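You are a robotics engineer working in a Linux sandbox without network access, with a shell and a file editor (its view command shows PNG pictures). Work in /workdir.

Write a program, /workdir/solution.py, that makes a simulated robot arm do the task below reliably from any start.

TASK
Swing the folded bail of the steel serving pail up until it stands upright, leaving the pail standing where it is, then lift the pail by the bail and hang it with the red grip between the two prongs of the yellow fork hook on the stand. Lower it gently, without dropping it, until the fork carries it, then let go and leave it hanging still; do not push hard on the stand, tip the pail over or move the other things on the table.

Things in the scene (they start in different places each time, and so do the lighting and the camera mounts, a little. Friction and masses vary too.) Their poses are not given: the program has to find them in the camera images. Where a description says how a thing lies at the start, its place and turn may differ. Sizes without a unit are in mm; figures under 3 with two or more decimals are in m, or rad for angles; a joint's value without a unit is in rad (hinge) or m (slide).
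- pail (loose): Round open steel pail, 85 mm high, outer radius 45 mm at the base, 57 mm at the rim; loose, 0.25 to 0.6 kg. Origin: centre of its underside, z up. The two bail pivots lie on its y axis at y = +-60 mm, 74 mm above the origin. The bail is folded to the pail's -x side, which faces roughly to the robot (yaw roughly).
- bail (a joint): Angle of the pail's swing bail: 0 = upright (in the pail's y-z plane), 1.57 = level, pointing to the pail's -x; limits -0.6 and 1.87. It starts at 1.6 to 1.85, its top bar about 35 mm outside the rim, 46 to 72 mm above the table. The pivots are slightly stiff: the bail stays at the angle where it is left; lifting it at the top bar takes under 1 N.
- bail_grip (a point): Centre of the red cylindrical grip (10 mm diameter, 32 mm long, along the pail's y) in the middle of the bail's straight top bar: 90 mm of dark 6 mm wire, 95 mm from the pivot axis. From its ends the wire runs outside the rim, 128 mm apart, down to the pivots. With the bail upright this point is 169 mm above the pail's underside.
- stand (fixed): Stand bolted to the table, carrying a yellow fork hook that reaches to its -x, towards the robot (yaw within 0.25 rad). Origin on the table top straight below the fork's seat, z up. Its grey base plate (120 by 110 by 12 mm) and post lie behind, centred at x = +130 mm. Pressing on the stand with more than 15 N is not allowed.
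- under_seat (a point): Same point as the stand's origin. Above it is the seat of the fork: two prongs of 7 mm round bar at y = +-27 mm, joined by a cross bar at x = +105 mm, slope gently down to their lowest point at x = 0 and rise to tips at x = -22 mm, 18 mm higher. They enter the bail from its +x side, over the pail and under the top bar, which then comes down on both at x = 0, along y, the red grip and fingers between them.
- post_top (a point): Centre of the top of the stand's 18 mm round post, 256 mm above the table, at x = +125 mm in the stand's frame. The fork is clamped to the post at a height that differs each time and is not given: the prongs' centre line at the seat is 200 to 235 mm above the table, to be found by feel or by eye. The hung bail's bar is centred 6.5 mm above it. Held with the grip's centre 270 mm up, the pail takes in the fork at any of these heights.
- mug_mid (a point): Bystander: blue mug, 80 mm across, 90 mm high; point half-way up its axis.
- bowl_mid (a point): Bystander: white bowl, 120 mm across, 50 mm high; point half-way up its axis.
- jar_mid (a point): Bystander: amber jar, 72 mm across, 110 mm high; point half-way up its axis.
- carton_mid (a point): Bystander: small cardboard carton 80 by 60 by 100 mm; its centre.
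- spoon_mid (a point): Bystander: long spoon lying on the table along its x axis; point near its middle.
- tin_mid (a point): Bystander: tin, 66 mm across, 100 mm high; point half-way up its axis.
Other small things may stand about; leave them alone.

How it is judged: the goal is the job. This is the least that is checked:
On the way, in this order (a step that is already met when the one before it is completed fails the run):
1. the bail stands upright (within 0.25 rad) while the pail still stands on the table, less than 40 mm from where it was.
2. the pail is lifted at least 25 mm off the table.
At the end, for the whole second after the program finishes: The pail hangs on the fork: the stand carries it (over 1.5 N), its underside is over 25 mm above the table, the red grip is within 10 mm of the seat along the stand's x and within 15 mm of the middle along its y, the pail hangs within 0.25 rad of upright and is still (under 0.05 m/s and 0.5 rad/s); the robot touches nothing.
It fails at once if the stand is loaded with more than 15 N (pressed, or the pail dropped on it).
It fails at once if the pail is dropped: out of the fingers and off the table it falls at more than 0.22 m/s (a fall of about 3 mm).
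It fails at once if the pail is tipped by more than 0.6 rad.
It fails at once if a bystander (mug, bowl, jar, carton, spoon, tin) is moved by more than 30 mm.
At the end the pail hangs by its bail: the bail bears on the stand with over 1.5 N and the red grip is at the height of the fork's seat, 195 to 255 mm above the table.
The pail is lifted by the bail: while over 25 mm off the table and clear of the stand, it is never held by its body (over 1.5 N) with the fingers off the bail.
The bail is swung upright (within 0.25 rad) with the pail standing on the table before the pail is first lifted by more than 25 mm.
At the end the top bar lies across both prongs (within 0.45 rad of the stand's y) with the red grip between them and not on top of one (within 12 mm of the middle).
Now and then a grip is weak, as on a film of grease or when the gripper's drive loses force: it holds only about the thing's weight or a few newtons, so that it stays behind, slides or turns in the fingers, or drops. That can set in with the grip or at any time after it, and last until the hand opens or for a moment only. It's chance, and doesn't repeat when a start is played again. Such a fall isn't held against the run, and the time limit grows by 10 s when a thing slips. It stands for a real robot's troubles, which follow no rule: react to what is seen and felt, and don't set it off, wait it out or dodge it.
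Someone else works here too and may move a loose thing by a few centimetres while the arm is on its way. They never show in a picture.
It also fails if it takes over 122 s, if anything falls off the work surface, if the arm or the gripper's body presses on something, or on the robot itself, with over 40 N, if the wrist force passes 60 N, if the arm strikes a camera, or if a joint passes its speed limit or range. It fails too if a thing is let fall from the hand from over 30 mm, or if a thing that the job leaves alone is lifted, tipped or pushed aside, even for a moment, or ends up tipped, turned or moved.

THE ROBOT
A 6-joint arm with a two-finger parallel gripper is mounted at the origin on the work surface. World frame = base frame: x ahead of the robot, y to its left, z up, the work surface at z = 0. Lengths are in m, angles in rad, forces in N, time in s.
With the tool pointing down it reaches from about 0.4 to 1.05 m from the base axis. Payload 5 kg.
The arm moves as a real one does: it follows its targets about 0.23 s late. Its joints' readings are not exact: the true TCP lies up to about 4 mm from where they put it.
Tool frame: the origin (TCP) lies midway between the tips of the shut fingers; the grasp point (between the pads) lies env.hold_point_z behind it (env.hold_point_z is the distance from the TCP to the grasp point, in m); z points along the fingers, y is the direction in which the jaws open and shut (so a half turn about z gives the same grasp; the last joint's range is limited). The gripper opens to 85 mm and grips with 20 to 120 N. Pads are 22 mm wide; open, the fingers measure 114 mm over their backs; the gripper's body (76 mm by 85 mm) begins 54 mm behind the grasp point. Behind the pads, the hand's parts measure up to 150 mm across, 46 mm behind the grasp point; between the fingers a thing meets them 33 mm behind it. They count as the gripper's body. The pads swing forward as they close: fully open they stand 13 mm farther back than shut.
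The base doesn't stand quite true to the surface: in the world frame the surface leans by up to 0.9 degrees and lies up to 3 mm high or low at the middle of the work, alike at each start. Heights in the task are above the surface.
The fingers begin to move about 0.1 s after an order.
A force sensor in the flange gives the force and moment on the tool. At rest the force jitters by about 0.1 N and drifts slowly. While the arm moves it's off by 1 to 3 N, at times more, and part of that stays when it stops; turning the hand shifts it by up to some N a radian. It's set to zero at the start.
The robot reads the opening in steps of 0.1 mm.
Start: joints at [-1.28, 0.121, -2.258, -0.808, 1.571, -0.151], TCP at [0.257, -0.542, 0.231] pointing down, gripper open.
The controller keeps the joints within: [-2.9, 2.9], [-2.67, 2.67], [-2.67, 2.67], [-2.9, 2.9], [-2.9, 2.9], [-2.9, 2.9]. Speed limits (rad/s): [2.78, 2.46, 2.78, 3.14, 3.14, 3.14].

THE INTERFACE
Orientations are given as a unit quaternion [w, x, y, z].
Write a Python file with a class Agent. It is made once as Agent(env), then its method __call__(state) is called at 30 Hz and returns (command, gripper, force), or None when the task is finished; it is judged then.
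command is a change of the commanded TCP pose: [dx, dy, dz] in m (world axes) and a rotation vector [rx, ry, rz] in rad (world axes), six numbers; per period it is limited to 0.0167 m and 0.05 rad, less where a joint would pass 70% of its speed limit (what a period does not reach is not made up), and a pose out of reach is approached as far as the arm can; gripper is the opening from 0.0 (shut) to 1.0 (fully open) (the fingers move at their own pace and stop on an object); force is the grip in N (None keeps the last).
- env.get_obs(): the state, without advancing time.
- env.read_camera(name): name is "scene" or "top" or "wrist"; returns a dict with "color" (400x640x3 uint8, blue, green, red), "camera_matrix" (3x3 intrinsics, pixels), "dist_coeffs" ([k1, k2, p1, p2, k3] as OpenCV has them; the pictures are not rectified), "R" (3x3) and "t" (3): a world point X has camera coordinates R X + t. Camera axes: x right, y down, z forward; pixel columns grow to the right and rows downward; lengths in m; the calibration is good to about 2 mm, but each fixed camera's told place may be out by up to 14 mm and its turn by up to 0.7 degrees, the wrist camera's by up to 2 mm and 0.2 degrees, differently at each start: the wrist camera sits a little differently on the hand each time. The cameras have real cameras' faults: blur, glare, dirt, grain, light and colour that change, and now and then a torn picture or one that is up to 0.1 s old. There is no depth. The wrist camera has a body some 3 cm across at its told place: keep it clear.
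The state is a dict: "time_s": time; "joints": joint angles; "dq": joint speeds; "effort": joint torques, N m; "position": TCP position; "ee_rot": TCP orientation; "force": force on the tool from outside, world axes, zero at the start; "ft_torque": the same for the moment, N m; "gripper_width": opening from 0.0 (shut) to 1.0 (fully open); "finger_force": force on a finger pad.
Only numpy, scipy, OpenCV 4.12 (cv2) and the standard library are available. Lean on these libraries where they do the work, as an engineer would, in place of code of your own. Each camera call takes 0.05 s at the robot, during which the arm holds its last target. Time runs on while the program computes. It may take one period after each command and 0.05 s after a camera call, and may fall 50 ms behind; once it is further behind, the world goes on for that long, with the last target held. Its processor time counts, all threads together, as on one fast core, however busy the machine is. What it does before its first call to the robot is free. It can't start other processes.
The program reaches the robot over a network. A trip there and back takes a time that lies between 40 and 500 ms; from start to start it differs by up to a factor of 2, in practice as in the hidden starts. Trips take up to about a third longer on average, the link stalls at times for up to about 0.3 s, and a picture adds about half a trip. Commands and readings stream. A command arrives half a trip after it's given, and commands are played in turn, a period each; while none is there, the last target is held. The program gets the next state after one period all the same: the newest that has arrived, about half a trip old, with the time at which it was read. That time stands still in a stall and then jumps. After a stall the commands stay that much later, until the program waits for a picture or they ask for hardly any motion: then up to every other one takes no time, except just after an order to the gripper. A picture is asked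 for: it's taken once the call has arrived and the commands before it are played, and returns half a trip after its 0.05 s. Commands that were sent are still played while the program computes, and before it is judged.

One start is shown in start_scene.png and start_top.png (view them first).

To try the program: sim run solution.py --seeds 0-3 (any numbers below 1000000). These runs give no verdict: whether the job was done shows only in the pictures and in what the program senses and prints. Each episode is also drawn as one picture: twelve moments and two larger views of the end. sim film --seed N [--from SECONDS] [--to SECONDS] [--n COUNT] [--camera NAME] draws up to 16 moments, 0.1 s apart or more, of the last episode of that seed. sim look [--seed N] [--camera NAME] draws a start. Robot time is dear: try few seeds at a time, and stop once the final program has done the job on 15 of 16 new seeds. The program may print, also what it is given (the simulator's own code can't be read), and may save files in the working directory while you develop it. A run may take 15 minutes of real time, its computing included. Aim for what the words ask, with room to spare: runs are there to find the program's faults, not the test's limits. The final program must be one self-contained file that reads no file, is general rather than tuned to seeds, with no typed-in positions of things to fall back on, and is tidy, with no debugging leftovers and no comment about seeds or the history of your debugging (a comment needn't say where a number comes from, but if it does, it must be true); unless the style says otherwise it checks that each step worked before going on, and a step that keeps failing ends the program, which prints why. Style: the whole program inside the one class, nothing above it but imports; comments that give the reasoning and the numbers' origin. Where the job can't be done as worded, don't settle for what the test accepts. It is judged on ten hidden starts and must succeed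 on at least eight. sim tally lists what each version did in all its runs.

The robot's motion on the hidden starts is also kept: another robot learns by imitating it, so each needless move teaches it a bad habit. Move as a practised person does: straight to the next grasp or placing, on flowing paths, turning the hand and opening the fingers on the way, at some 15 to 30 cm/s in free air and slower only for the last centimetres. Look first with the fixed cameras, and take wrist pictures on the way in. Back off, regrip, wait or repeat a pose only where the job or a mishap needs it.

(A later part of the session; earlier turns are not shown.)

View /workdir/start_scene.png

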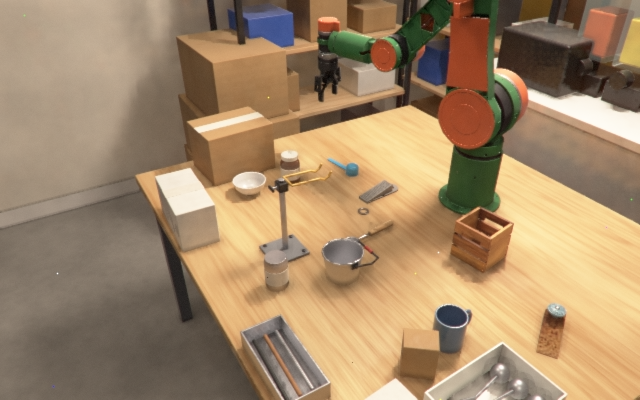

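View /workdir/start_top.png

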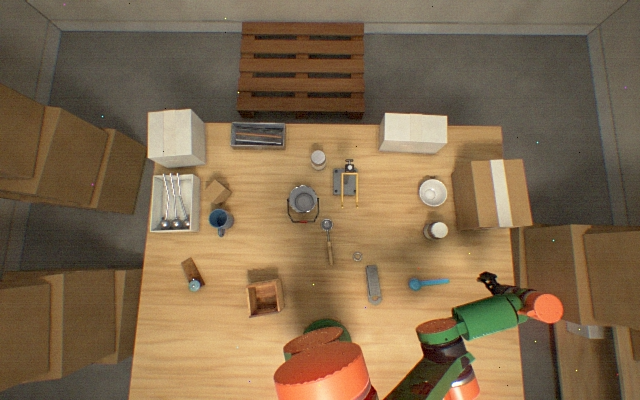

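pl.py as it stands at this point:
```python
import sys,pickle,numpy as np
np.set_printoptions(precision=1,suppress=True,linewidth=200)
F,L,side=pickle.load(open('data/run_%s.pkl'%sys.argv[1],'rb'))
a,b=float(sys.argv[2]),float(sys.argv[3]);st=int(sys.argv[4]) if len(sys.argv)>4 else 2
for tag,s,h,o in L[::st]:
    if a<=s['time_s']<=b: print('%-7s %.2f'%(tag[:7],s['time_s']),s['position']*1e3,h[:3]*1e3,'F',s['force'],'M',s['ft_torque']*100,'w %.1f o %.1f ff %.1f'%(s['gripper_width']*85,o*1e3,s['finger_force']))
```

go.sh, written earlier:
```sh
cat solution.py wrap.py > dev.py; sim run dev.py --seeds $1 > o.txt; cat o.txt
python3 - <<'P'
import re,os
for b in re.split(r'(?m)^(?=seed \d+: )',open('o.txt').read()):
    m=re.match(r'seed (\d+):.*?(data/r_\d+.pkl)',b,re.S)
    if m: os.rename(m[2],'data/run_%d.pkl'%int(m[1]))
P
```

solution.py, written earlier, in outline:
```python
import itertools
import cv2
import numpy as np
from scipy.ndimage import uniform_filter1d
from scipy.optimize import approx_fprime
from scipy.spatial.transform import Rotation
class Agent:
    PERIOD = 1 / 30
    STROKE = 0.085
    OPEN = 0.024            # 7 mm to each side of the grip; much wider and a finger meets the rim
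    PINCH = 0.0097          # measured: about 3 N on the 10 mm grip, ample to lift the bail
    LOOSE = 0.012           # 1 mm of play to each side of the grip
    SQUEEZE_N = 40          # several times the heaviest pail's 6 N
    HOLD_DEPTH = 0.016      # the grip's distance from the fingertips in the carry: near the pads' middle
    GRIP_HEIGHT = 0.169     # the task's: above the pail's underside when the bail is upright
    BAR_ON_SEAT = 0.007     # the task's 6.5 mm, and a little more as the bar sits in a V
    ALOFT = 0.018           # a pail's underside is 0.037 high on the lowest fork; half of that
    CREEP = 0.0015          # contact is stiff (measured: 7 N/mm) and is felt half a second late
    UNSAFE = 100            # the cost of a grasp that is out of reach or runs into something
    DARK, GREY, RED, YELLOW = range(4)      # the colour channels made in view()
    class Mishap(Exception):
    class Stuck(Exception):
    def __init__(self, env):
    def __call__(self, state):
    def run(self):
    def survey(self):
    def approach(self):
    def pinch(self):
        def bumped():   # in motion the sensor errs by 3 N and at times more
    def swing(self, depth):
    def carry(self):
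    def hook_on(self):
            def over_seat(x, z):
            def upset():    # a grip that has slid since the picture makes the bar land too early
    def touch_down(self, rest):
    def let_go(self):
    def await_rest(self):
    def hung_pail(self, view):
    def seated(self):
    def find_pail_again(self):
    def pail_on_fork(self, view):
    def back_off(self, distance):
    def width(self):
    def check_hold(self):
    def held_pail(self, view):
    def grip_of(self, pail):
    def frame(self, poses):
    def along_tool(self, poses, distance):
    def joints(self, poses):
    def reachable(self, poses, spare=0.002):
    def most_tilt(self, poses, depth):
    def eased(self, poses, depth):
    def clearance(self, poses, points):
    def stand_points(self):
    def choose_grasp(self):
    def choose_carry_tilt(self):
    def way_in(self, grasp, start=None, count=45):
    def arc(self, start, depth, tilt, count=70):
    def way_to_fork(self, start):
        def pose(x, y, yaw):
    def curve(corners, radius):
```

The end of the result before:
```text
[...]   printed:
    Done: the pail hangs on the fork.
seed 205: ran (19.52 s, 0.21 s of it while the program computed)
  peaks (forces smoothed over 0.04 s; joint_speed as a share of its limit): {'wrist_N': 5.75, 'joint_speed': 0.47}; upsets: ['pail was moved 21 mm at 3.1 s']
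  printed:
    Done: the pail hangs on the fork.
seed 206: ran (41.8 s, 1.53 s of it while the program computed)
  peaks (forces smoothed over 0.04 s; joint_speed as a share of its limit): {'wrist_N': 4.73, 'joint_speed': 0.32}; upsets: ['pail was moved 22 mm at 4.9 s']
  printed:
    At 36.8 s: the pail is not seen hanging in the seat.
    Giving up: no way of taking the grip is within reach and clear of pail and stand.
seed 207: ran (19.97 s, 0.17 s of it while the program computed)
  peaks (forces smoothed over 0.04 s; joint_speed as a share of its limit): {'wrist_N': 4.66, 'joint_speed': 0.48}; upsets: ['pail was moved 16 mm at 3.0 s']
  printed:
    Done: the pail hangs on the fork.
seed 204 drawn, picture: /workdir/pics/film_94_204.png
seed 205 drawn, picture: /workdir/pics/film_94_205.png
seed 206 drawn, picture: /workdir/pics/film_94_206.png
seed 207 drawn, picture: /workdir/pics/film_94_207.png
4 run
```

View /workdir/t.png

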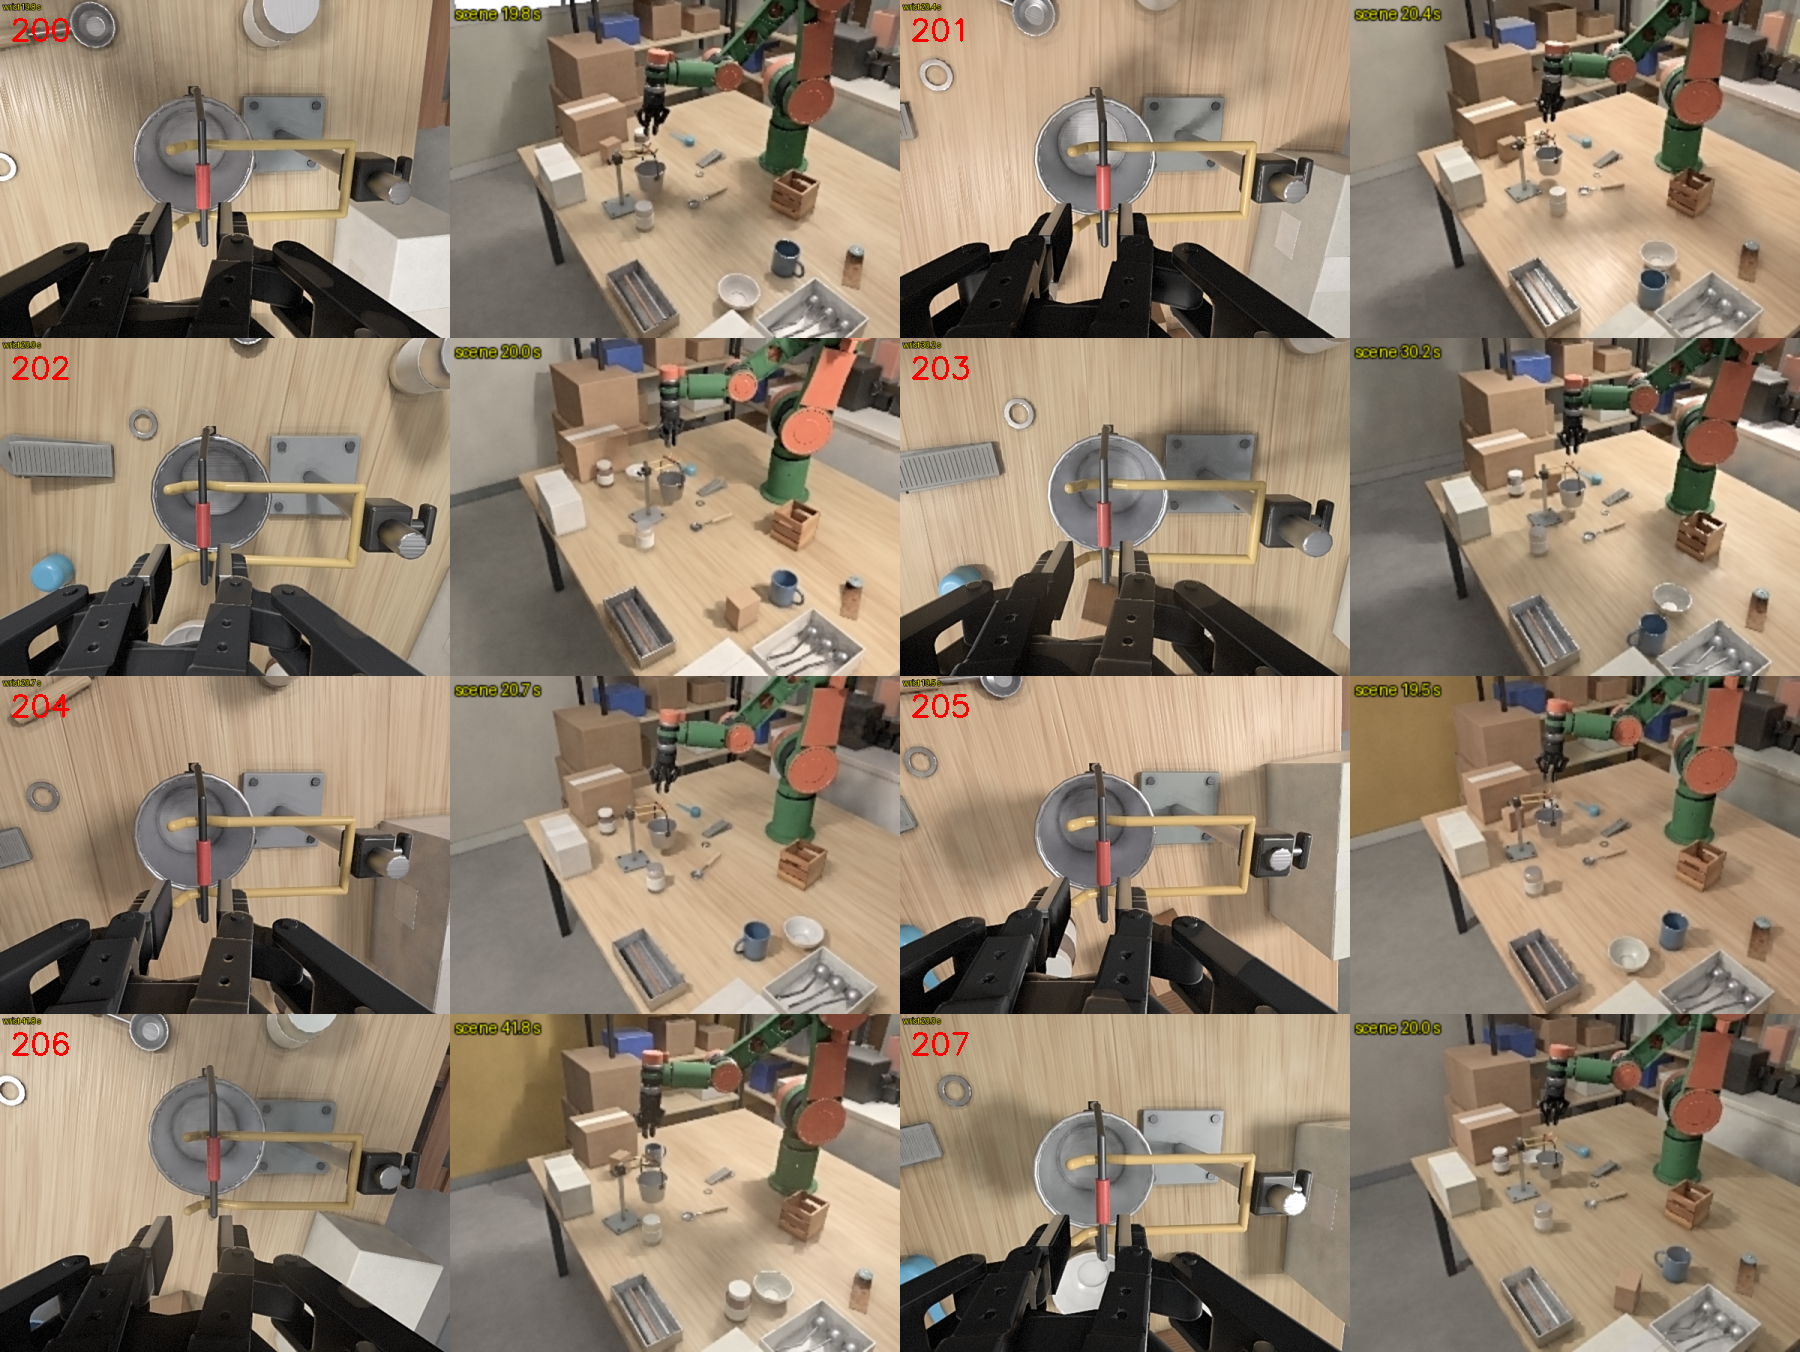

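```bash
cd /workdir && sim film --seed 203 --from 5 --to 10 --n 16 --camera wrist; sim film --seed 206 --from 6 --to 38 --n 16 --camera wrist; bash go.sh 203,206; python3 an.py 203 206
```

```text
picture: /workdir/pics/part_4_203.png
picture: /workdir/pics/part_5_206.png
seed 203: ran (29.67 s, 0.59 s of it while the program computed)
  peaks (forces smoothed over 0.04 s; joint_speed as a share of its limit): {'wrist_N': 11.53, 'joint_speed': 0.43}; upsets: ['pail was moved 23 mm at 5.3 s']
  printed:
    grasp 0.24 [0.3   0.    0.013] data/r_581625.pkl
    At 9.1 s: the grip slipped out of the fingers.
    grasp 0.68 [0.3  0.   0.01] data/r_581625.pkl
    Done: the pail hangs on the fork.
    data/r_581625.pkl appro 0.0 pinch 4.6 swing 6.5 find_ 9.1 appro 10.8 pinch 13.0 swing 15.1 carry 17.8 hook_ 21.0 touch 23.4 let_g 26.1
seed 206: ran (29.37 s, 0.23 s of it while the program computed)
  peaks (forces smoothed over 0.04 s; joint_speed as a share of its limit): {'wrist_N': 4.57, 'joint_speed': 0.32}; upsets: ['pail was moved 22 mm at 4.9 s']
  printed:
    grasp 0.24 [0.3   0.    0.013] data/r_588519.pkl
    At 24.8 s: the pail is not seen hanging in the seat.
    Done: the pail hangs on the fork.
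    data/r_588519.pkl appro 0.0 pinch 4.2 swing 6.1 carry 9.0 hook_ 11.5 touch 14.9 let_g 22.2 find_ 24.8
seed 203 drawn, picture: /workdir/pics/film_96_203.png
seed 206 drawn, picture: /workdir/pics/film_96_206.png
2 run
== seed 203 side 1
           0.0 [ 678.7  221.7   -0.1  -76.9 1722.5] 0.99 
           0.0 [ 486.  -193.   217.9   -9.5] 0.98 
  approach 4.6 [ 682.3  199.1   -3.2  -80.5 1826.5] 0.85 
  find_pai 10.8 [ 695.5  221.2   -4.7  -47.4 1879.1] 0.95 
  approach 13.0 [ 696.   221.2   -2.9  -49.2 1891.5] 0.88 
  swing    17.8 [694.4 221.7  -3.8 -46.1  -7.2] 0.75 inhand [  0.6   0.1 -15. ]
  hook_on  21.8 [ 483.4 -215.2  199.7  -32. ] 0.96 
  hook_on  21.8 [ 425.7 -190.6   98.6  -10.1   -6.7] 0.85 inhand [  1.1   0.3 -14.6]
  let_go   28.2 [ 484.4 -216.8   38.4  -35.5    3.8] 0.85 off [ 0.7 -1.5  7.7]
  contact 2.9 mm below creep start, creep 2.8s base -3.8 peak +10.5
  pinch N [2.8 3.2 0.7 0.  0.  0.  0. ] grasp att [array([0.3, 0. ])] carry [0. 0.] track [ 1.3 -0.1 -6.1]
== seed 206 side 1
           0.0 [ 648.1  175.4   -0.1  -61.3 1723.1] 1.00 
           0.0 [ 642.4 -139.1  218.   191.2] 1.00 
  approach 4.2 [ 650.6  175.9   -2.   -67.3 1832.3] 0.89 
  swing    8.6 [649.2 178.8 -14.  -54.7  -2. ] 0.50 inhand [ 2.9 -2.4 -3.9]
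  swing    9.0 [652.4 182.3 -12.5 -59.8  17.3] 0.59 inhand [ 6.6 -1.8 -4.9]
  hook_on  12.2 [ 639.8 -141.8  224.1  186.1] 0.88 
  hook_on  12.2 [ 582.  -144.8   85.7  202.1   18.8] 0.51 inhand [ 5.  -2.1 -2.1]
  hook_on  13.3 [ 639.7 -141.8  224.2  188.4] 0.96 
  hook_on  13.3 [ 579.9 -143.7   92.5  192.1   15.3] 0.65 inhand [12.1 -1.2 -9.7]
  let_go   24.1 [ 637.4 -133.3   61.3  203.1    1.5] 0.74 off [-0.9  8.8  6.2]
  let_go   24.8 [ 637.5 -133.4   61.4  202.4    2.5] 0.73 off [-0.8  8.7  6.2]
  find_pai 25.9 [ 640.3 -141.7  224.3  180.8] 0.90 
  find_pai 25.9 [ 634.2 -134.8   53.6  202.8  -22.5] 0.68 
  find_pai 26.5 [ 636.5 -133.5   60.5  206.6   -2.5] 0.82 
  find_pai 27.0 [ 636.  -133.9   59.3  203.5   -6.8] 0.74 
  find_pai 27.5 [ 636.3 -133.7   59.7  205.9   -5. ] 0.79 
  find_pai 28.0 [ 635.9 -134.    58.8  203.6   -8.5] 0.73 
  contact 7.8 mm below creep start, creep 7.3s base -2.9 peak +4.0
  pinch N [1.2 1.7 1.6 1.7 1.1 0.1 0.1] grasp att [array([0.3, 0. ])] carry [0. 0.] track [ 0.  -0.1  0.3]
```

View /workdir/m.png

```bash
cd /workdir && python3 pl.py 203 5.8 9 2 | cut -c1-170;  python3 pl.py 206 5.4 9.2 2 | cut -c1-170; sim film --seed 203 --from 6.2 --to 7.9 --n 16 --camera wrist; sim film --seed 206 --from 5.8 --to 8.8 --n 16 --camera wrist
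```

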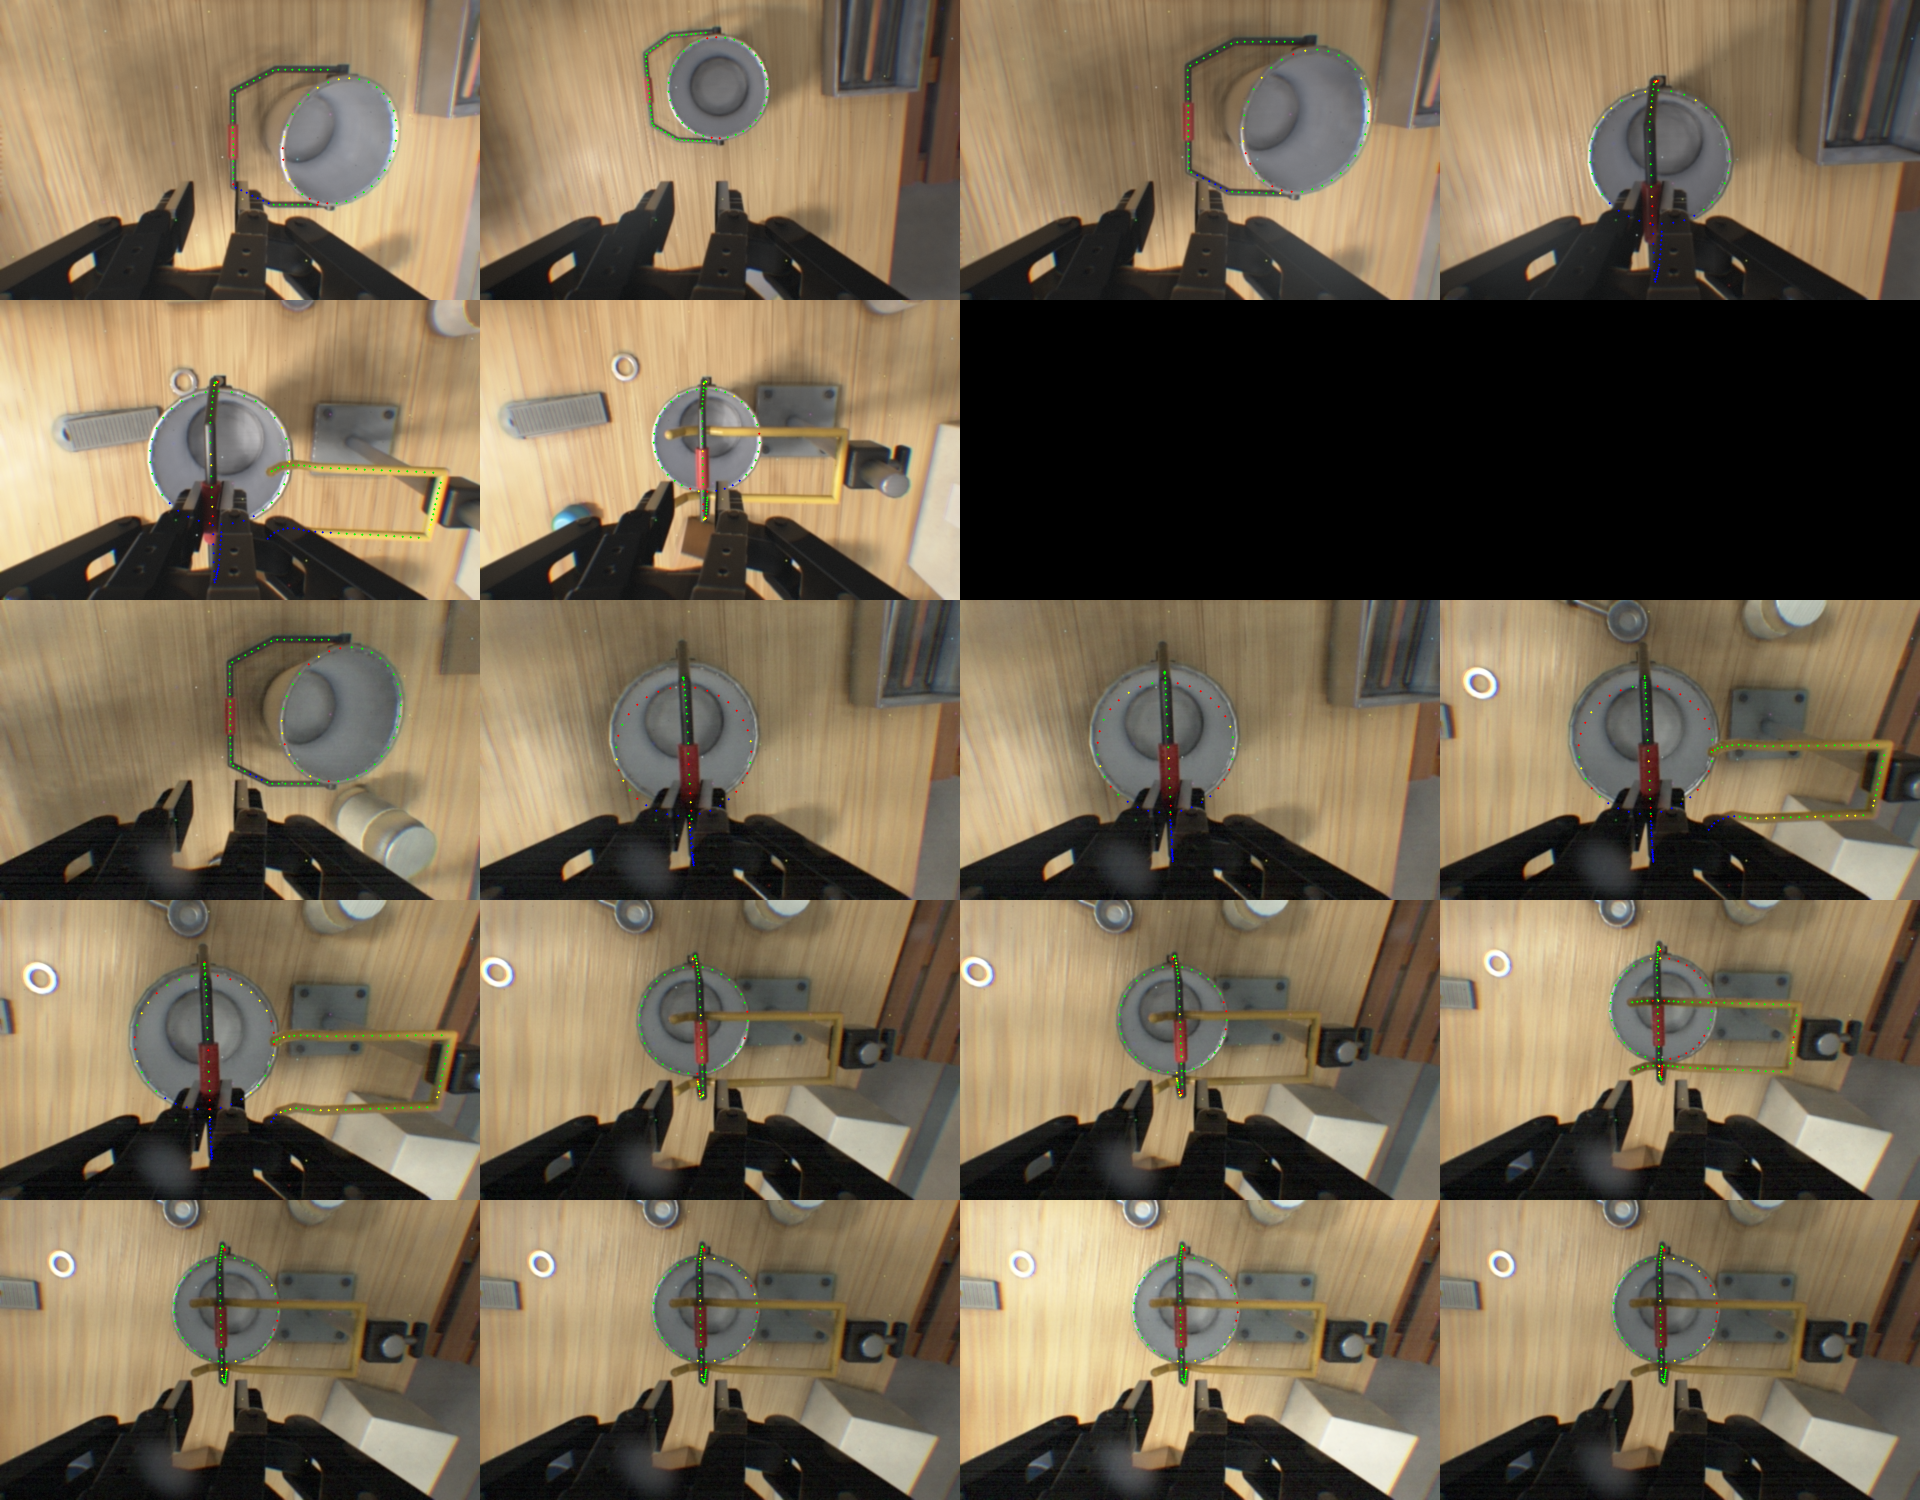

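```text
pinch   5.83 [583.5 207.7  60. ] [594.5 206.2  34.3] F [3.5 1.4 0.3] M [-0.3 29.6 -4.3] w 24.0 o 24.0 ff 0.0
pinch   5.90 [585.8 207.6  54. ] [594.5 206.2  34.3] F [3.3 1.4 0.6] M [-1.2 29.  -4.5] w 24.0 o 24.0 ff 0.0
pinch   5.97 [587.8 207.6  49. ] [594.5 206.2  34.3] F [-10.1   1.6  13.2] M [-11.8 198.   -7. ] w 24.0 o 24.0 ff 8.7
pinch   6.03 [589.5 207.4  44.9] [594.5 206.2  34.3] F [-5.4  2.   7.9] M [ -7.6 134.7  -6.1] w 24.0 o 9.7 ff 5.2
pinch   6.10 [590.8 207.3  41.2] [594.5 206.2  34.3] F [-3.3  0.9  6.3] M [ -5.3 117.7  -2.9] w 24.0 o 9.7 ff 4.1
pinch   6.17 [591.8 207.2  38.1] [594.5 206.2  34.3] F [-2.2  0.8  5.8] M [ -4.  111.6  -3.4] w 24.0 o 9.7 ff 3.5
pinch   6.23 [592.5 207.1  35.8] [594.5 206.2  34.3] F [-2.6  1.1  4.5] M [ -5.  104.4  -4.3] w 24.0 o 9.7 ff 3.1
pinch   6.30 [592.8 207.   34.4] [594.5 206.2  34.3] F [-2.6  2.3  4. ] M [ -7.6 101.4  -7.5] w 24.0 o 9.7 ff 2.9
pinch   6.37 [593.1 206.9  33.9] [594.5 206.2  34.3] F [-2.7  1.9  5.7] M [ -7.  107.9  -6.8] w 24.0 o 9.7 ff 3.3
pinch   6.43 [593.5 206.9  34.1] [594.5 206.2  34.3] F [-1.9  1.6  4.8] M [-5.5 99.5 -5.9] w 19.4 o 9.7 ff 2.9
swing   6.50 [593.8 206.8  34.3] [594.4 206.2  34.5] F [-1.2  0.9  4.9] M [-5.5 79.8 -5.1] w 10.4 o 9.7 ff 2.8
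swing   6.57 [594.  206.7  34.4] [594.2 206.2  35.6] F [-2.1  1.   4.6] M [-5.1 97.8 -5.8] w 9.7 o 9.7 ff 3.0
swing   6.63 [594.2 206.6  34.5] [593.4 206.2  38.7] F [-3.   1.3  5.4] M [ -5.  108.   -5.8] w 9.7 o 9.7 ff 3.4
swing   6.70 [594.3 206.5  34.5] [592.4 206.3  44.4] F [-2.4  1.1  5.2] M [-4.4 99.4 -4.7] w 9.7 o 9.7 ff 3.1
swing   6.77 [594.3 206.4  34.5] [591.4 206.4  52.3] F [-2.5  1.2  5.2] M [ -4.9 101.6  -4.8] w 9.7 o 9.7 ff 3.2
swing   6.83 [594.3 206.4  34.5] [591.  206.4  60.9] F [-2.8  1.3  5. ] M [ -5.8 102.5  -5.2] w 9.7 o 9.7 ff 3.2
swing   6.90 [594.3 206.4  34.6] [591.3 206.4  69.6] F [-3.2  1.4  5. ] M [ -6.9 102.   -5.2] w 9.7 o 9.7 ff 3.2
swing   6.97 [594.3 206.4  34.6] [592.3 206.3  78.2] F [-3.1  0.9  4.9] M [ -6.  102.8  -5.7] w 9.7 o 9.7 ff 3.2
swing   7.03 [594.6 206.5  35.2] [594.  206.2  86.6] F [-2.3  1.6  4.5] M [-5.8 92.2 -6.1] w 9.7 o 9.7 ff 2.9
swing   7.10 [594.5 206.5  36.4] [596.5 206.   94.9] F [2.4 1.8 1.5] M [ 0.5 35.1 -4.3] w 9.7 o 9.7 ff 0.7
swing   7.17 [593.4 206.2  38.7] [599.6 205.7 103. ] F [ 4.1  1.8 -1.3] M [ 1.5  9.7 -5. ] w 9.7 o 9.7 ff 0.5
swing   7.23 [591.8 205.9  43.2] [603.4 205.4 110.8] F [ 2.5  0.6 -1.4] M [-1.2 28.4 -4.5] w 9.7 o 9.7 ff 0.0
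swing   7.30 [590.8 205.7  50. ] [607.8 205.1 118.3] F [ 3.8 -0.1 -2. ] M [-0.4 30.5 -3.2] w 9.7 o 9.7 ff 0.0
swing   7.37 [590.8 205.9  58.3] [612.7 204.7 125.4] F [ 2.7  2.8 -1.4] M [-2.2 28.4 -6.5] w 9.7 o 12.0 ff 0.0
swing   7.43 [591.7 206.1  67.2] [618.3 204.2 132. ] F [ 2.2  0.8 -1.9] M [ 0.6 24.4 -1.9] w 9.7 o 12.0 ff 0.0
swing   7.50 [593.3 206.1  76.2] [624.4 203.7 138.1] F [ 1.9  1.3 -0.6] M [-1.8 26.3 -5.6] w 9.7 o 12.0 ff 0.0
swing   7.57 [595.2 206.1  85. ] [631.1 203.2 143.7] F [3.3 1.5 0.1] M [-1.  20.1 -4. ] w 9.7 o 12.0 ff 0.0
swing   7.63 [597.  205.7  93.1] [638.6 202.6 148.1] F [ 2.9  1.3 -1.3] M [-3.5 22.8 -5. ] w 9.7 o 12.0 ff 0.0
swing   7.70 [599.5 205.4 100.9] [646.7 202.  150.7] F [2.  1.7 0.2] M [-2.  20.5 -4.1] w 9.7 o 12.0 ff 0.0
swing   7.76 [602.6 205.1 107.9] [655.2 201.3 151.8] F [ 2.5 -1.   1. ] M [-1.1 19.6 -3.2] w 11.7 o 12.0 ff 0.0
swing   7.83 [607.7 204.8 116.8] [663.8 200.6 152.1] F [ 0.9  1.4 -0.4] M [-6.3 16.1 -6.5] w 12.0 o 12.0 ff 0.0
swing   7.90 [612.8 204.5 124.4] [671.8 199.9 151.7] F [ 3.6  1.  -1.3] M [-2.4 17.5 -3.7] w 12.0 o 12.0 ff 0.0
swing   7.97 [618.4 204.1 131.4] [677.8 199.4 151. ] F [ 2.4  1.1 -2.5] M [-3.1 13.9 -3.9] w 12.0 o 12.0 ff 0.0
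swing   8.03 [624.5 203.6 137.8] [681.1 199.2 150.6] F [ 3.6  1.8 -2.4] M [-5.  13.8 -5.5] w 12.0 o 12.0 ff 0.0
swing   8.10 [631.2 203.1 143.5] [682.3 199.1 150.4] F [ 2.8  1.1 -1. ] M [-0.  13.9 -2.1] w 12.0 o 12.0 ff 0.0
swing   8.17 [638.6 202.5 148.2] [682.5 199.1 150.4] F [ 2.7 -0.7 -0.7] M [-1.9 11.3 -2.1] w 12.0 o 12.0 ff 0.0
swing   8.23 [646.6 201.9 151.6] [682.5 199.1 150.4] F [ 2.9 -0.  -1. ] M [-3.6  8.4 -4. ] w 12.0 o 12.0 ff 0.0
swing   8.30 [654.8 201.3 153.9] [682.5 199.1 150.4] F [3.2 1.4 0.8] M [-4.3 11.3 -4.2] w 12.0 o 12.0 ff 0.0
swing   8.37 [662.9 200.6 155.2] [682.5 199.1 150.4] F [ 2.6  2.2 -0.6] M [-6.4  6.2 -5. ] w 12.0 o 12.0 ff 0.0
swing   8.43 [669.9 200.  155.3] [682.5 199.1 150.4] F [2.8 1.4 0.7] M [-2.9  3.9 -3.2] w 12.0 o 12.0 ff 0.0
swing   8.50 [674.9 199.5 154.2] [682.5 199.1 150.4] F [3.2 2.5 0.3] M [-5.5  7.9 -5. ] w 12.0 o 0.0 ff 0.0
swing   8.57 [677.8 199.2 152.3] [682.5 199.1 150.4] F [ 2.3  1.  -0.2] M [-1.7  2.  -1.9] w 12.0 o 0.0 ff 0.0
pinch   5.44 [552.3 182.3  60.7] [562.8 181.8  35.3] F [1.1 0.1 2. ] M [ 7.8 16.  -6.1] w 24.0 o 24.0 ff 0.0
pinch   5.51 [554.4 182.7  54.6] [562.9 181.8  35. ] F [ 1.1 -1.3  1.5] M [ 3.3 16.4 -6.4] w 24.0 o 24.0 ff 0.0
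pinch   5.58 [556.2 183.   49.4] [562.9 181.8  35. ] F [ 2.1 -0.   0. ] M [ 3.7 15.6 -7.2] w 24.0 o 24.0 ff 0.0
pinch   5.64 [557.9 183.   45.1] [562.9 181.8  35. ] F [-0.5 -0.8  0.4] M [ 1.7 21.   0.7] w 24.0 o 24.0 ff 0.0
pinch   5.71 [559.4 182.8  41.8] [562.9 181.8  35. ] F [ 0.4 -0.2 -0.5] M [ 1.6 19.2 -1.7] w 24.0 o 9.7 ff 0.0
pinch   5.78 [560.6 182.5  39.4] [562.9 181.8  35. ] F [-0.7 -0.6 -0.3] M [ 1.3 56.7 -3.8] w 24.0 o 9.7 ff 1.0
pinch   5.84 [561.5 182.2  37.9] [562.9 181.8  35. ] F [-0.6  0.1  0. ] M [ 2.1 55.9 -3. ] w 24.0 o 9.7 ff 1.0
pinch   5.91 [562.1 182.1  37.2] [562.9 181.8  35. ] F [-1.   0.5  0.5] M [ 4.1 56.3 -3.6] w 24.0 o 9.7 ff 1.0
pinch   5.97 [562.6 182.   36.9] [562.9 181.8  35. ] F [-1.9  0.3 -0.1] M [ 3.1 57.8 -1.3] w 24.0 o 9.7 ff 1.0
pinch   6.04 [562.9 181.9  36.8] [562.9 181.8  35. ] F [-1.3  0.4 -0.3] M [ 2.2 55.5 -2.8] w 19.3 o 9.7 ff 1.0
pinch   6.10 [563.1 181.9  36.8] [562.9 181.8  35. ] F [-0.5  0.2 -0.4] M [ 2.6 39.6 -2.8] w 11.0 o 9.7 ff 0.5
swing   6.17 [563.2 181.9  36.6] [562.7 181.9  35.6] F [-1.  -0.2 -0.3] M [ 0.2 56.5 -2.6] w 9.7 o 9.7 ff 1.6
swing   6.24 [563.2 181.9  36.3] [562.3 181.9  37.5] F [-1.6 -0.5  0.1] M [ 0.1 56.5 -1.9] w 9.7 o 9.7 ff 1.7
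swing   6.31 [563.1 181.8  35.9] [561.3 182.   41.9] F [-1.2 -0.7  0.9] M [ 2.9 56.  -3.1] w 9.7 o 9.7 ff 1.7
swing   6.38 [563.  181.8  35.7] [560.2 182.   48.9] F [-0.9 -0.2  0.8] M [ 6.2 54.2 -4.1] w 9.7 o 9.7 ff 1.7
swing   6.44 [562.9 181.8  35.5] [559.4 182.1  57.3] F [-0.7 -0.3  0.6] M [ 5.  54.4 -3.5] w 9.7 o 9.7 ff 1.7
swing   6.51 [562.9 181.8  35.4] [559.4 182.1  65.9] F [-0.8 -0.1  0.6] M [ 5.  50.9 -4.2] w 9.7 o 9.7 ff 1.6
swing   6.57 [562.9 181.8  35.5] [560.  182.   74.6] F [-0.9 -0.4  0.7] M [ 4.4 55.6 -4.7] w 9.7 o 9.7 ff 1.7
swing   6.64 [563.  181.8  36.2] [561.4 181.9  83.1] F [-0.3 -0.3 -0.1] M [ 2.5 45.  -4.3] w 9.7 o 9.7 ff 1.6
swing   6.71 [562.2 181.7  37.9] [563.6 181.8  91.5] F [ 0.5 -0.5 -0.6] M [ 4.8 44.2 -6.5] w 9.7 o 9.7 ff 1.6
swing   6.77 [561.  181.4  40.9] [566.4 181.6  99.7] F [ 3.3  0.  -1.3] M [ 9.1 -5.6 -2.7] w 9.7 o 9.7 ff 1.6
swing   6.84 [559.7 181.2  47.6] [569.9 181.4 107.6] F [-0.3 -0.8 -0.8] M [ 0.4 47.6 -5.3] w 9.7 o 9.7 ff 1.7
swing   6.91 [559.3 181.1  55.5] [573.9 181.1 115.3] F [-0.9  0.  -0.5] M [-1.3 49.8 -4. ] w 9.7 o 9.7 ff 1.7
swing   6.97 [559.7 181.4  64.2] [578.6 180.8 122.6] F [ 1.6  0.7 -0.2] M [ 4.8 45.  -8.9] w 9.7 o 12.0 ff 1.7
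swing   7.04 [560.9 181.6  73.2] [583.8 180.4 129.5] F [-0.6 -0.5  0.2] M [-1.  48.3 -4.7] w 9.7 o 12.0 ff 1.7
swing   7.11 [562.6 181.6  82. ] [589.7 180.  135.9] F [-1.1 -1.2 -1. ] M [-3.5 49.  -2.9] w 9.7 o 12.0 ff 1.7
swing   7.17 [564.8 181.6  90.6] [596.  179.6 141.8] F [-2.2 -0.2  0.3] M [-3.2 48.  -4.1] w 9.7 o 12.0 ff 1.7
swing   7.23 [567.  181.4  97.8] [603.  179.1 147. ] F [-1.   0.2 -0.1] M [-2.9 45.9 -6.9] w 9.7 o 12.0 ff 1.7
swing   7.31 [569.8 181.  106.4] [610.7 178.6 150.7] F [ 1.1 -0.1 -0.2] M [-0.4 27.1 -5.1] w 10.2 o 12.0 ff 0.3
swing   7.38 [573.3 180.7 113.9] [619.1 178.1 152.6] F [-1.9 -1.2  0.8] M [-3.4 61.7 -4.3] w 12.0 o 12.0 ff 1.2
swing   7.44 [577.9 180.4 121.5] [627.7 177.5 153.4] F [-0.7  1.2  2.2] M [ 2.9 51.4 -3.5] w 12.0 o 12.0 ff 1.0
swing   7.51 [583.3 180.1 128.8] [636.3 176.9 153.5] F [ 0.3 -0.7  1.6] M [ 0.2 34.  -1.1] w 12.0 o 12.0 ff 0.5
swing   7.58 [589.2 179.7 135.6] [643.9 176.4 152.9] F [ 0.1 -0.7 -0.1] M [-0.5 15.2 -6.8] w 12.0 o 12.0 ff 0.1
swing   7.64 [595.6 179.3 141.7] [649.2 176.  152.3] F [ 0.3 -0.6 -0.3] M [-1.2 17.  -2.3] w 12.0 o 12.0 ff 0.1
swing   7.71 [602.6 178.9 147.1] [651.9 175.8 152. ] F [-0.1  1.   0.2] M [ 6.6 15.9 -3. ] w 12.0 o 12.0 ff 0.1
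swing   7.78 [610.3 178.4 151.3] [652.8 175.8 151.9] F [-0.1  0.4  0.3] M [ 3.3 17.6 -2.8] w 12.0 o 12.0 ff 0.2
swing   7.84 [618.4 177.9 154.1] [652.9 175.8 151.8] F [0.3 0.1 0.4] M [ 1.6 16.4 -2.8] w 12.0 o 12.0 ff 0.2
swing   7.90 [625.5 177.4 155.6] [652.9 175.8 151.8] F [ 1.5 -0.   0.8] M [ 1.2 13.8 -4. ] w 12.0 o 12.0 ff 0.1
swing   7.97 [634.5 176.8 156.6] [652.9 175.8 151.8] F [ 0.3 -0.7  0.6] M [ 4.9 12.6 -2.9] w 12.0 o 12.0 ff 0.1
swing   8.04 [641.1 176.4 156.3] [652.9 175.8 151.8] F [ 0.3 -0.9  0.5] M [-0.1  9.9 -1.8] w 12.0 o 12.0 ff 0.1
swing   8.11 [645.8 176.1 154.7] [652.9 175.8 151.8] F [ 0.8 -0.9  0.7] M [-0.4  9.3 -2.1] w 12.0 o 0.0 ff 0.1
swing   8.18 [648.4 175.8 152.5] [652.9 175.8 151.8] F [ 1.2 -1.2 -0.4] M [-0.9  9.8 -2.4] w 12.0 o 0.0 ff 0.1
carry   8.24 [649.4 175.6 150.8] [652.9 175.8 152. ] F [ 1.2 -0.4 -0.7] M [ 0.5 10.6 -3.1] w 12.0 o 0.0 ff 0.1
carry   9.08 [652.8 175.7 152. ] [652.9 175.8 152.9] F [ 0.6 -0.  -3.5] M [-1.7 19.7 -2.2] w 7.5 o 0.0 ff 38.9
carry   9.15 [652.9 175.7 152. ] [652.9 175.8 155.7] F [ 0.8 -0.  -3.6] M [-1.5 19.9 -1.8] w 7.5 o 0.0 ff 38.9
picture: /workdir/pics/part_6_203.png
picture: /workdir/pics/part_7_206.png
```

```bash
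cd /workdir && python3 - <<'E'
import pickle,numpy as np
from solution import Agent
np.set_printoptions(precision=0,suppress=True)
A=Agent(None)
for sd,t in [(102,3.3),(103,1.8),(105,3.8),(203,5.3),(206,4.9)]:
    F,L,side=pickle.load(open('data/run_%d.pkl'%sd,'rb'))
    T=np.array([l[1]['time_s'] for l in L]);P=np.array([l[1]['position'] for l in L])
    p=np.array([np.interp(t,T,c) for c in P.T]);f=[f for f in F if f[0]=='approach'][0];pail=f[5][0]
    print(sd,'move',t,'pic',round(f[6],2),'hand-grip',(p-A.grip_of(pail))*1e3,'hand z',round(p[2]*1e3),'| at picture',(f[1]['hand'][0]-A.grip_of(pail))*1e3,'z',round(f[1]['hand'][0][2]*1e3))
E
```

View /workdir/pics/part_6_203.png

View /workdir/pics/part_7_206.png

```text
102 move 3.3 pic 4.34 hand-grip [  39. -147.  132.] hand z 193 | at picture [ 27. -29.  84.] z 145
103 move 1.8 pic 2.67 hand-grip [-79. -25. 114.] hand z 172 | at picture [-25.  64.  85.] z 143
105 move 3.8 pic 4.52 hand-grip [-43. -78.  89.] hand z 152 | at picture [-30. -31.  79.] z 142
203 move 5.3 pic 4.58 hand-grip [-29.  -4.  92.] hand z 138 | at picture [-33.  -6.  96.] z 143
206 move 4.9 pic 4.2 hand-grip [-27. -24.  90.] hand z 138 | at picture [-31. -30.  94.] z 142
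```

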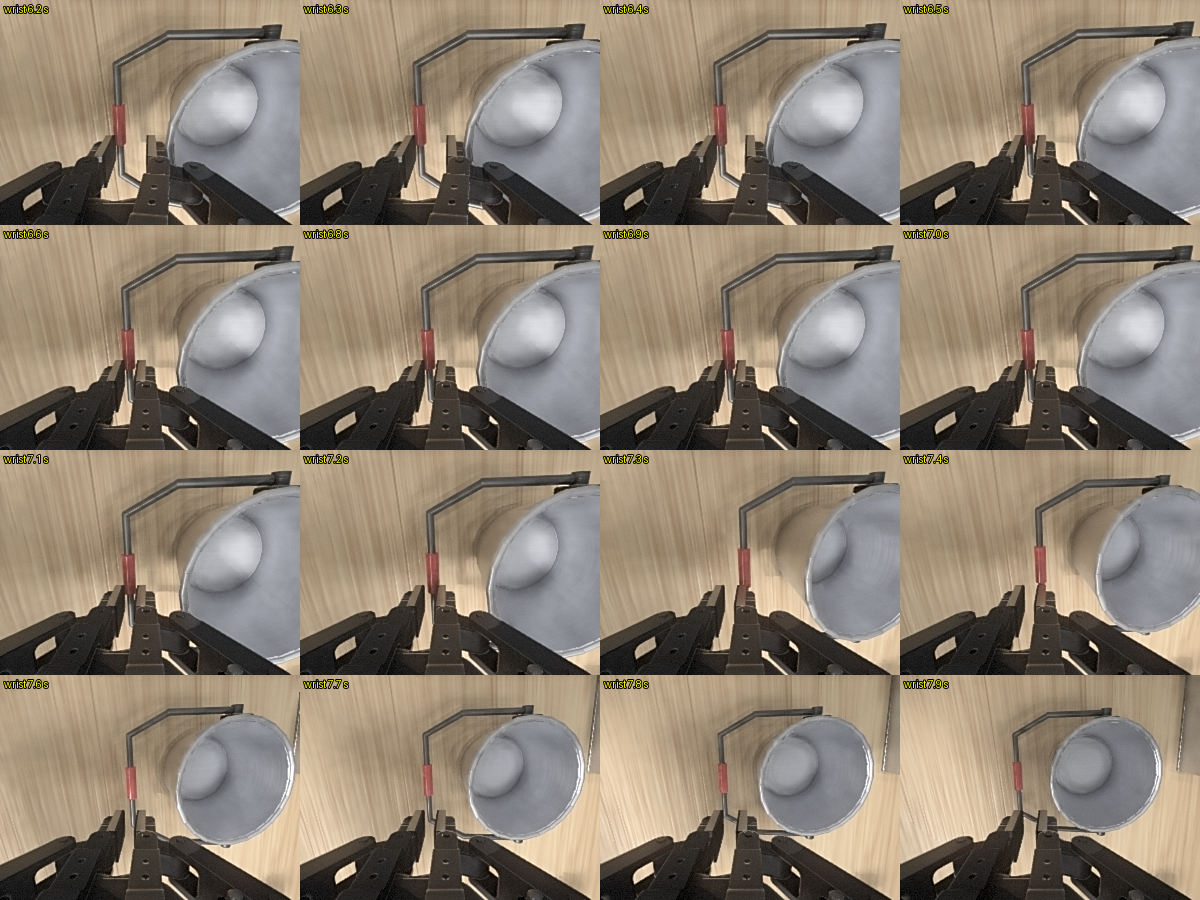

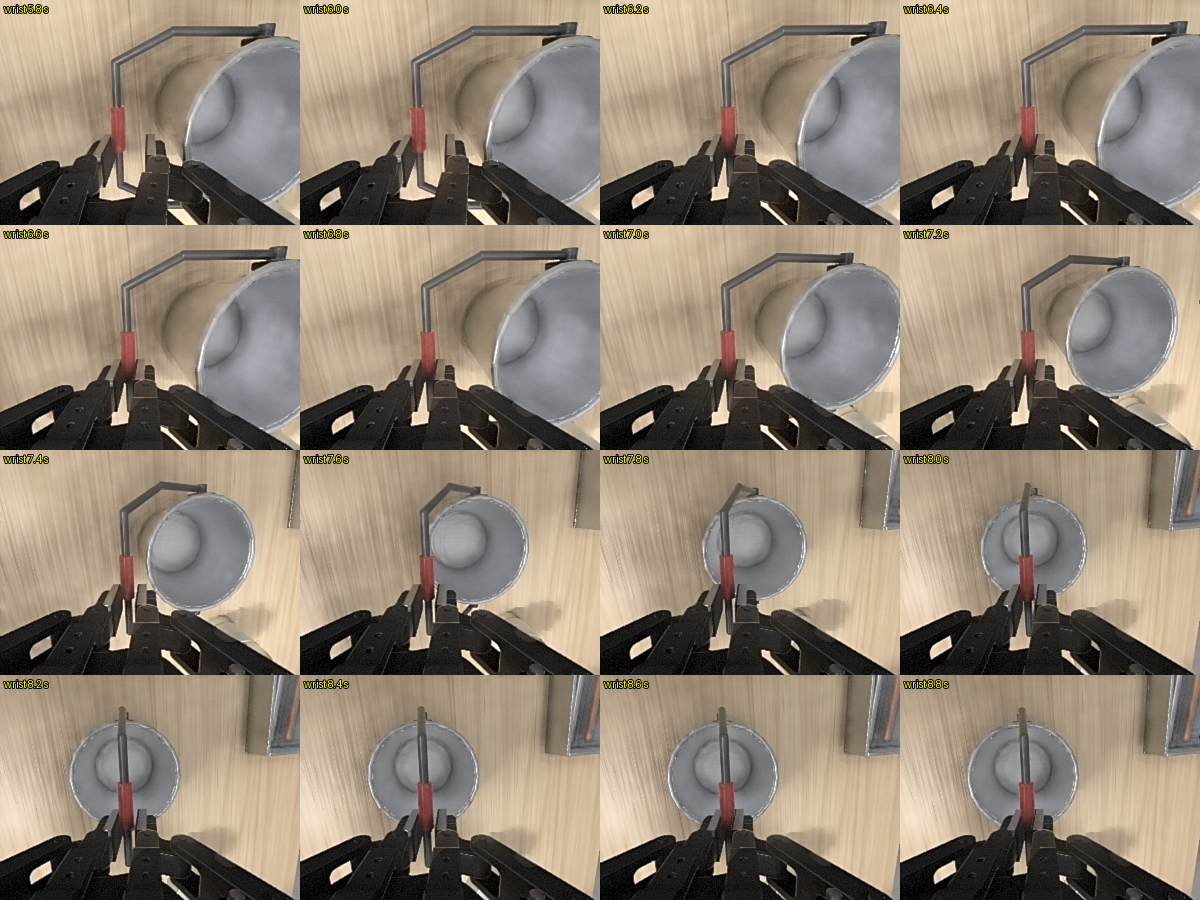

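```bash
cd /workdir && cat off.py; cat > vp.py <<'E'
import pickle,numpy as np
from solution import Agent
from scipy.optimize import approx_fprime
F,L,side=pickle.load(open('data/run_206.pkl','rb'));v=[f for f in F if f[0]=='approach'][0][1]
pos,fr,w=v['hand'];Rc=v['R']@fr;ec=(v['eye']-pos)@fr
A=Agent(None);A.side=1;rng=np.random.default_rng(0)
for z,aside in [(0.14,.03),(0.105,.03),(0.105,.02),(0.105,.01),(0.105,0),(None,0)]:
    S=[];U=[]
    for k in range(300):
        e=rng.uniform(-.02,.02,2);a=rng.uniform(0,6.28);e+=(rng.random()<.45)*rng.uniform(.015,.03)*np.array([np.cos(a),np.sin(a)])
        if z is None: e*=0
        true=np.array([.6+e[0],e[1],0,0,rng.uniform(1.6,1.85)]);g=A.grip_of(np.array([.6,0,0,0,1.72]))
        pose=np.r_[g,0,.3,0];pose=A.along_tool(pose,-(z-g[2])/np.cos(.3)) if z else A.along_tool(np.r_[A.grip_of(true),0,.3,0],.015)
        f=A.frame(pose);pose[:3]-=aside*f[:,0]
        R=Rc@f.T;eye=pose[:3]+f@ec;V=dict(v,R=R,t=-R@eye,eye=eye,hand=(pose[:3],f,.024))
        m=A.placed(true);s=A.visible(V,m[:,:3]);S.append(s.mean())
        px=A.project(V,m[:,:3]);al=A.project(V,m[:,:3]+1e-3*m[:,3:6])-px;ac=al[:,::-1]*[1,-1];ac/=np.linalg.norm(ac,axis=1)[:,None]
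        J=approx_fprime(true,lambda p:(A.project(V,A.placed(p)[:,:3])*ac).sum(1)[s],1e-6);G=approx_fprime(true,A.grip_of,1e-6)
        C=np.linalg.inv(J.T@J/4+np.diag(np.power([.02,.02,.006,.2,.15],-2.)));U.append(np.sqrt(np.diag(G@C@G.T)).max()*1e3)
    print(z,aside,'share pct 2,10,50',np.percentile(S,[2,10,50]).round(2),'<.6: %.2f <.5: %.2f'%(np.mean(np.array(S)<.6),np.mean(np.array(S)<.5)),'sd mm 50,90,98',np.percentile(U,[50,90,98]).round(1))
E
python3 vp.py
```

```text
from solution import *
import pickle,glob,time
np.set_printoptions(precision=2,suppress=True,linewidth=200)
for f in sorted(glob.glob('data/start_*')):
    d=pickle.load(open(f,'rb'))
    class E:
        n=0
        def read_camera(s,n): s.n+=1;return d.get(n,d['top'])
    A=Agent(E());A.state=pickle.load(open('data/start_00.pkl','rb'))['st'];t=time.process_time()
    try:
        A.survey();t1=time.process_time()-t;A.opening=A.OPEN;row=[]
        g=A.way_in(A.choose_grasp()[1]);n=len(list(A.travel(g[0])));g=g[-1];t2=time.process_time()-t
        P0=A.pail.copy()
        for dx,th in((0,1.72),(0,1.85),(-.025,1.8)):
            A.pail=P0+[dx,0,0,0,0];A.pail[4]=th
            try:
                c,at=A.choose_grasp();w=A.way_in(at,A.hand);a=A.arc(w[-1],at[2],A.choose_carry_tilt());pp=A.placed(A.pail);row.append('| d%.3f c%.2f t%.2f r%.2f cl%d q%.3f'%(at[2],c,*w[-1,4:],1e3*round(A.clearance(np.vstack([w,a]),pp[pp[:,8]==0,:3]),3),A.joints(np.vstack([w,a]))[0][:,2].min()))
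            except A.Stuck as e: row.append('STUCK')
        A.pail=P0;ct=A.choose_carry_tilt();w=A.way_to_fork(A.arc(g,.017,ct)[-1])
        loc=(w[:,:3]-A.fork[:3])@A.turn(A.fork[3]);near=abs(loc[:,1])<.12
        print(f[-6:-4],A.env.n,A.side,g[4:],'ct',round(ct,2),A.reachable(w).all(),'xmax',round(loc[near,0].max(),3),'T',round(n/30,1),*row,round(t1,2),round(t2,2))
    except A.Stuck as e: print(f,e)
0.14 0.03 share pct 2,10,50 [0.76 0.84 0.93] <.6: 0.00 <.5: 0.00 sd mm 50,90,98 [2.  2.4 3.6]
0.105 0.03 share pct 2,10,50 [0.67 0.76 0.87] <.6: 0.00 <.5: 0.00 sd mm 50,90,98 [1.6 2.8 4.9]
0.105 0.02 share pct 2,10,50 [0.62 0.7  0.8 ] <.6: 0.02 <.5: 0.00 sd mm 50,90,98 [1.7 3.9 6.4]
0.105 0.01 share pct 2,10,50 [0.59 0.65 0.76] <.6: 0.04 <.5: 0.01 sd mm 50,90,98 [1.9 4.1 6.3]
0.105 0 share pct 2,10,50 [0.52 0.57 0.71] <.6: 0.14 <.5: 0.01 sd mm 50,90,98 [2.1 4.8 7. ]
None 0 share pct 2,10,50 [0.5  0.51 0.61] <.6: 0.38 <.5: 0.01 sd mm 50,90,98 [3.2 3.3 3.3]
```

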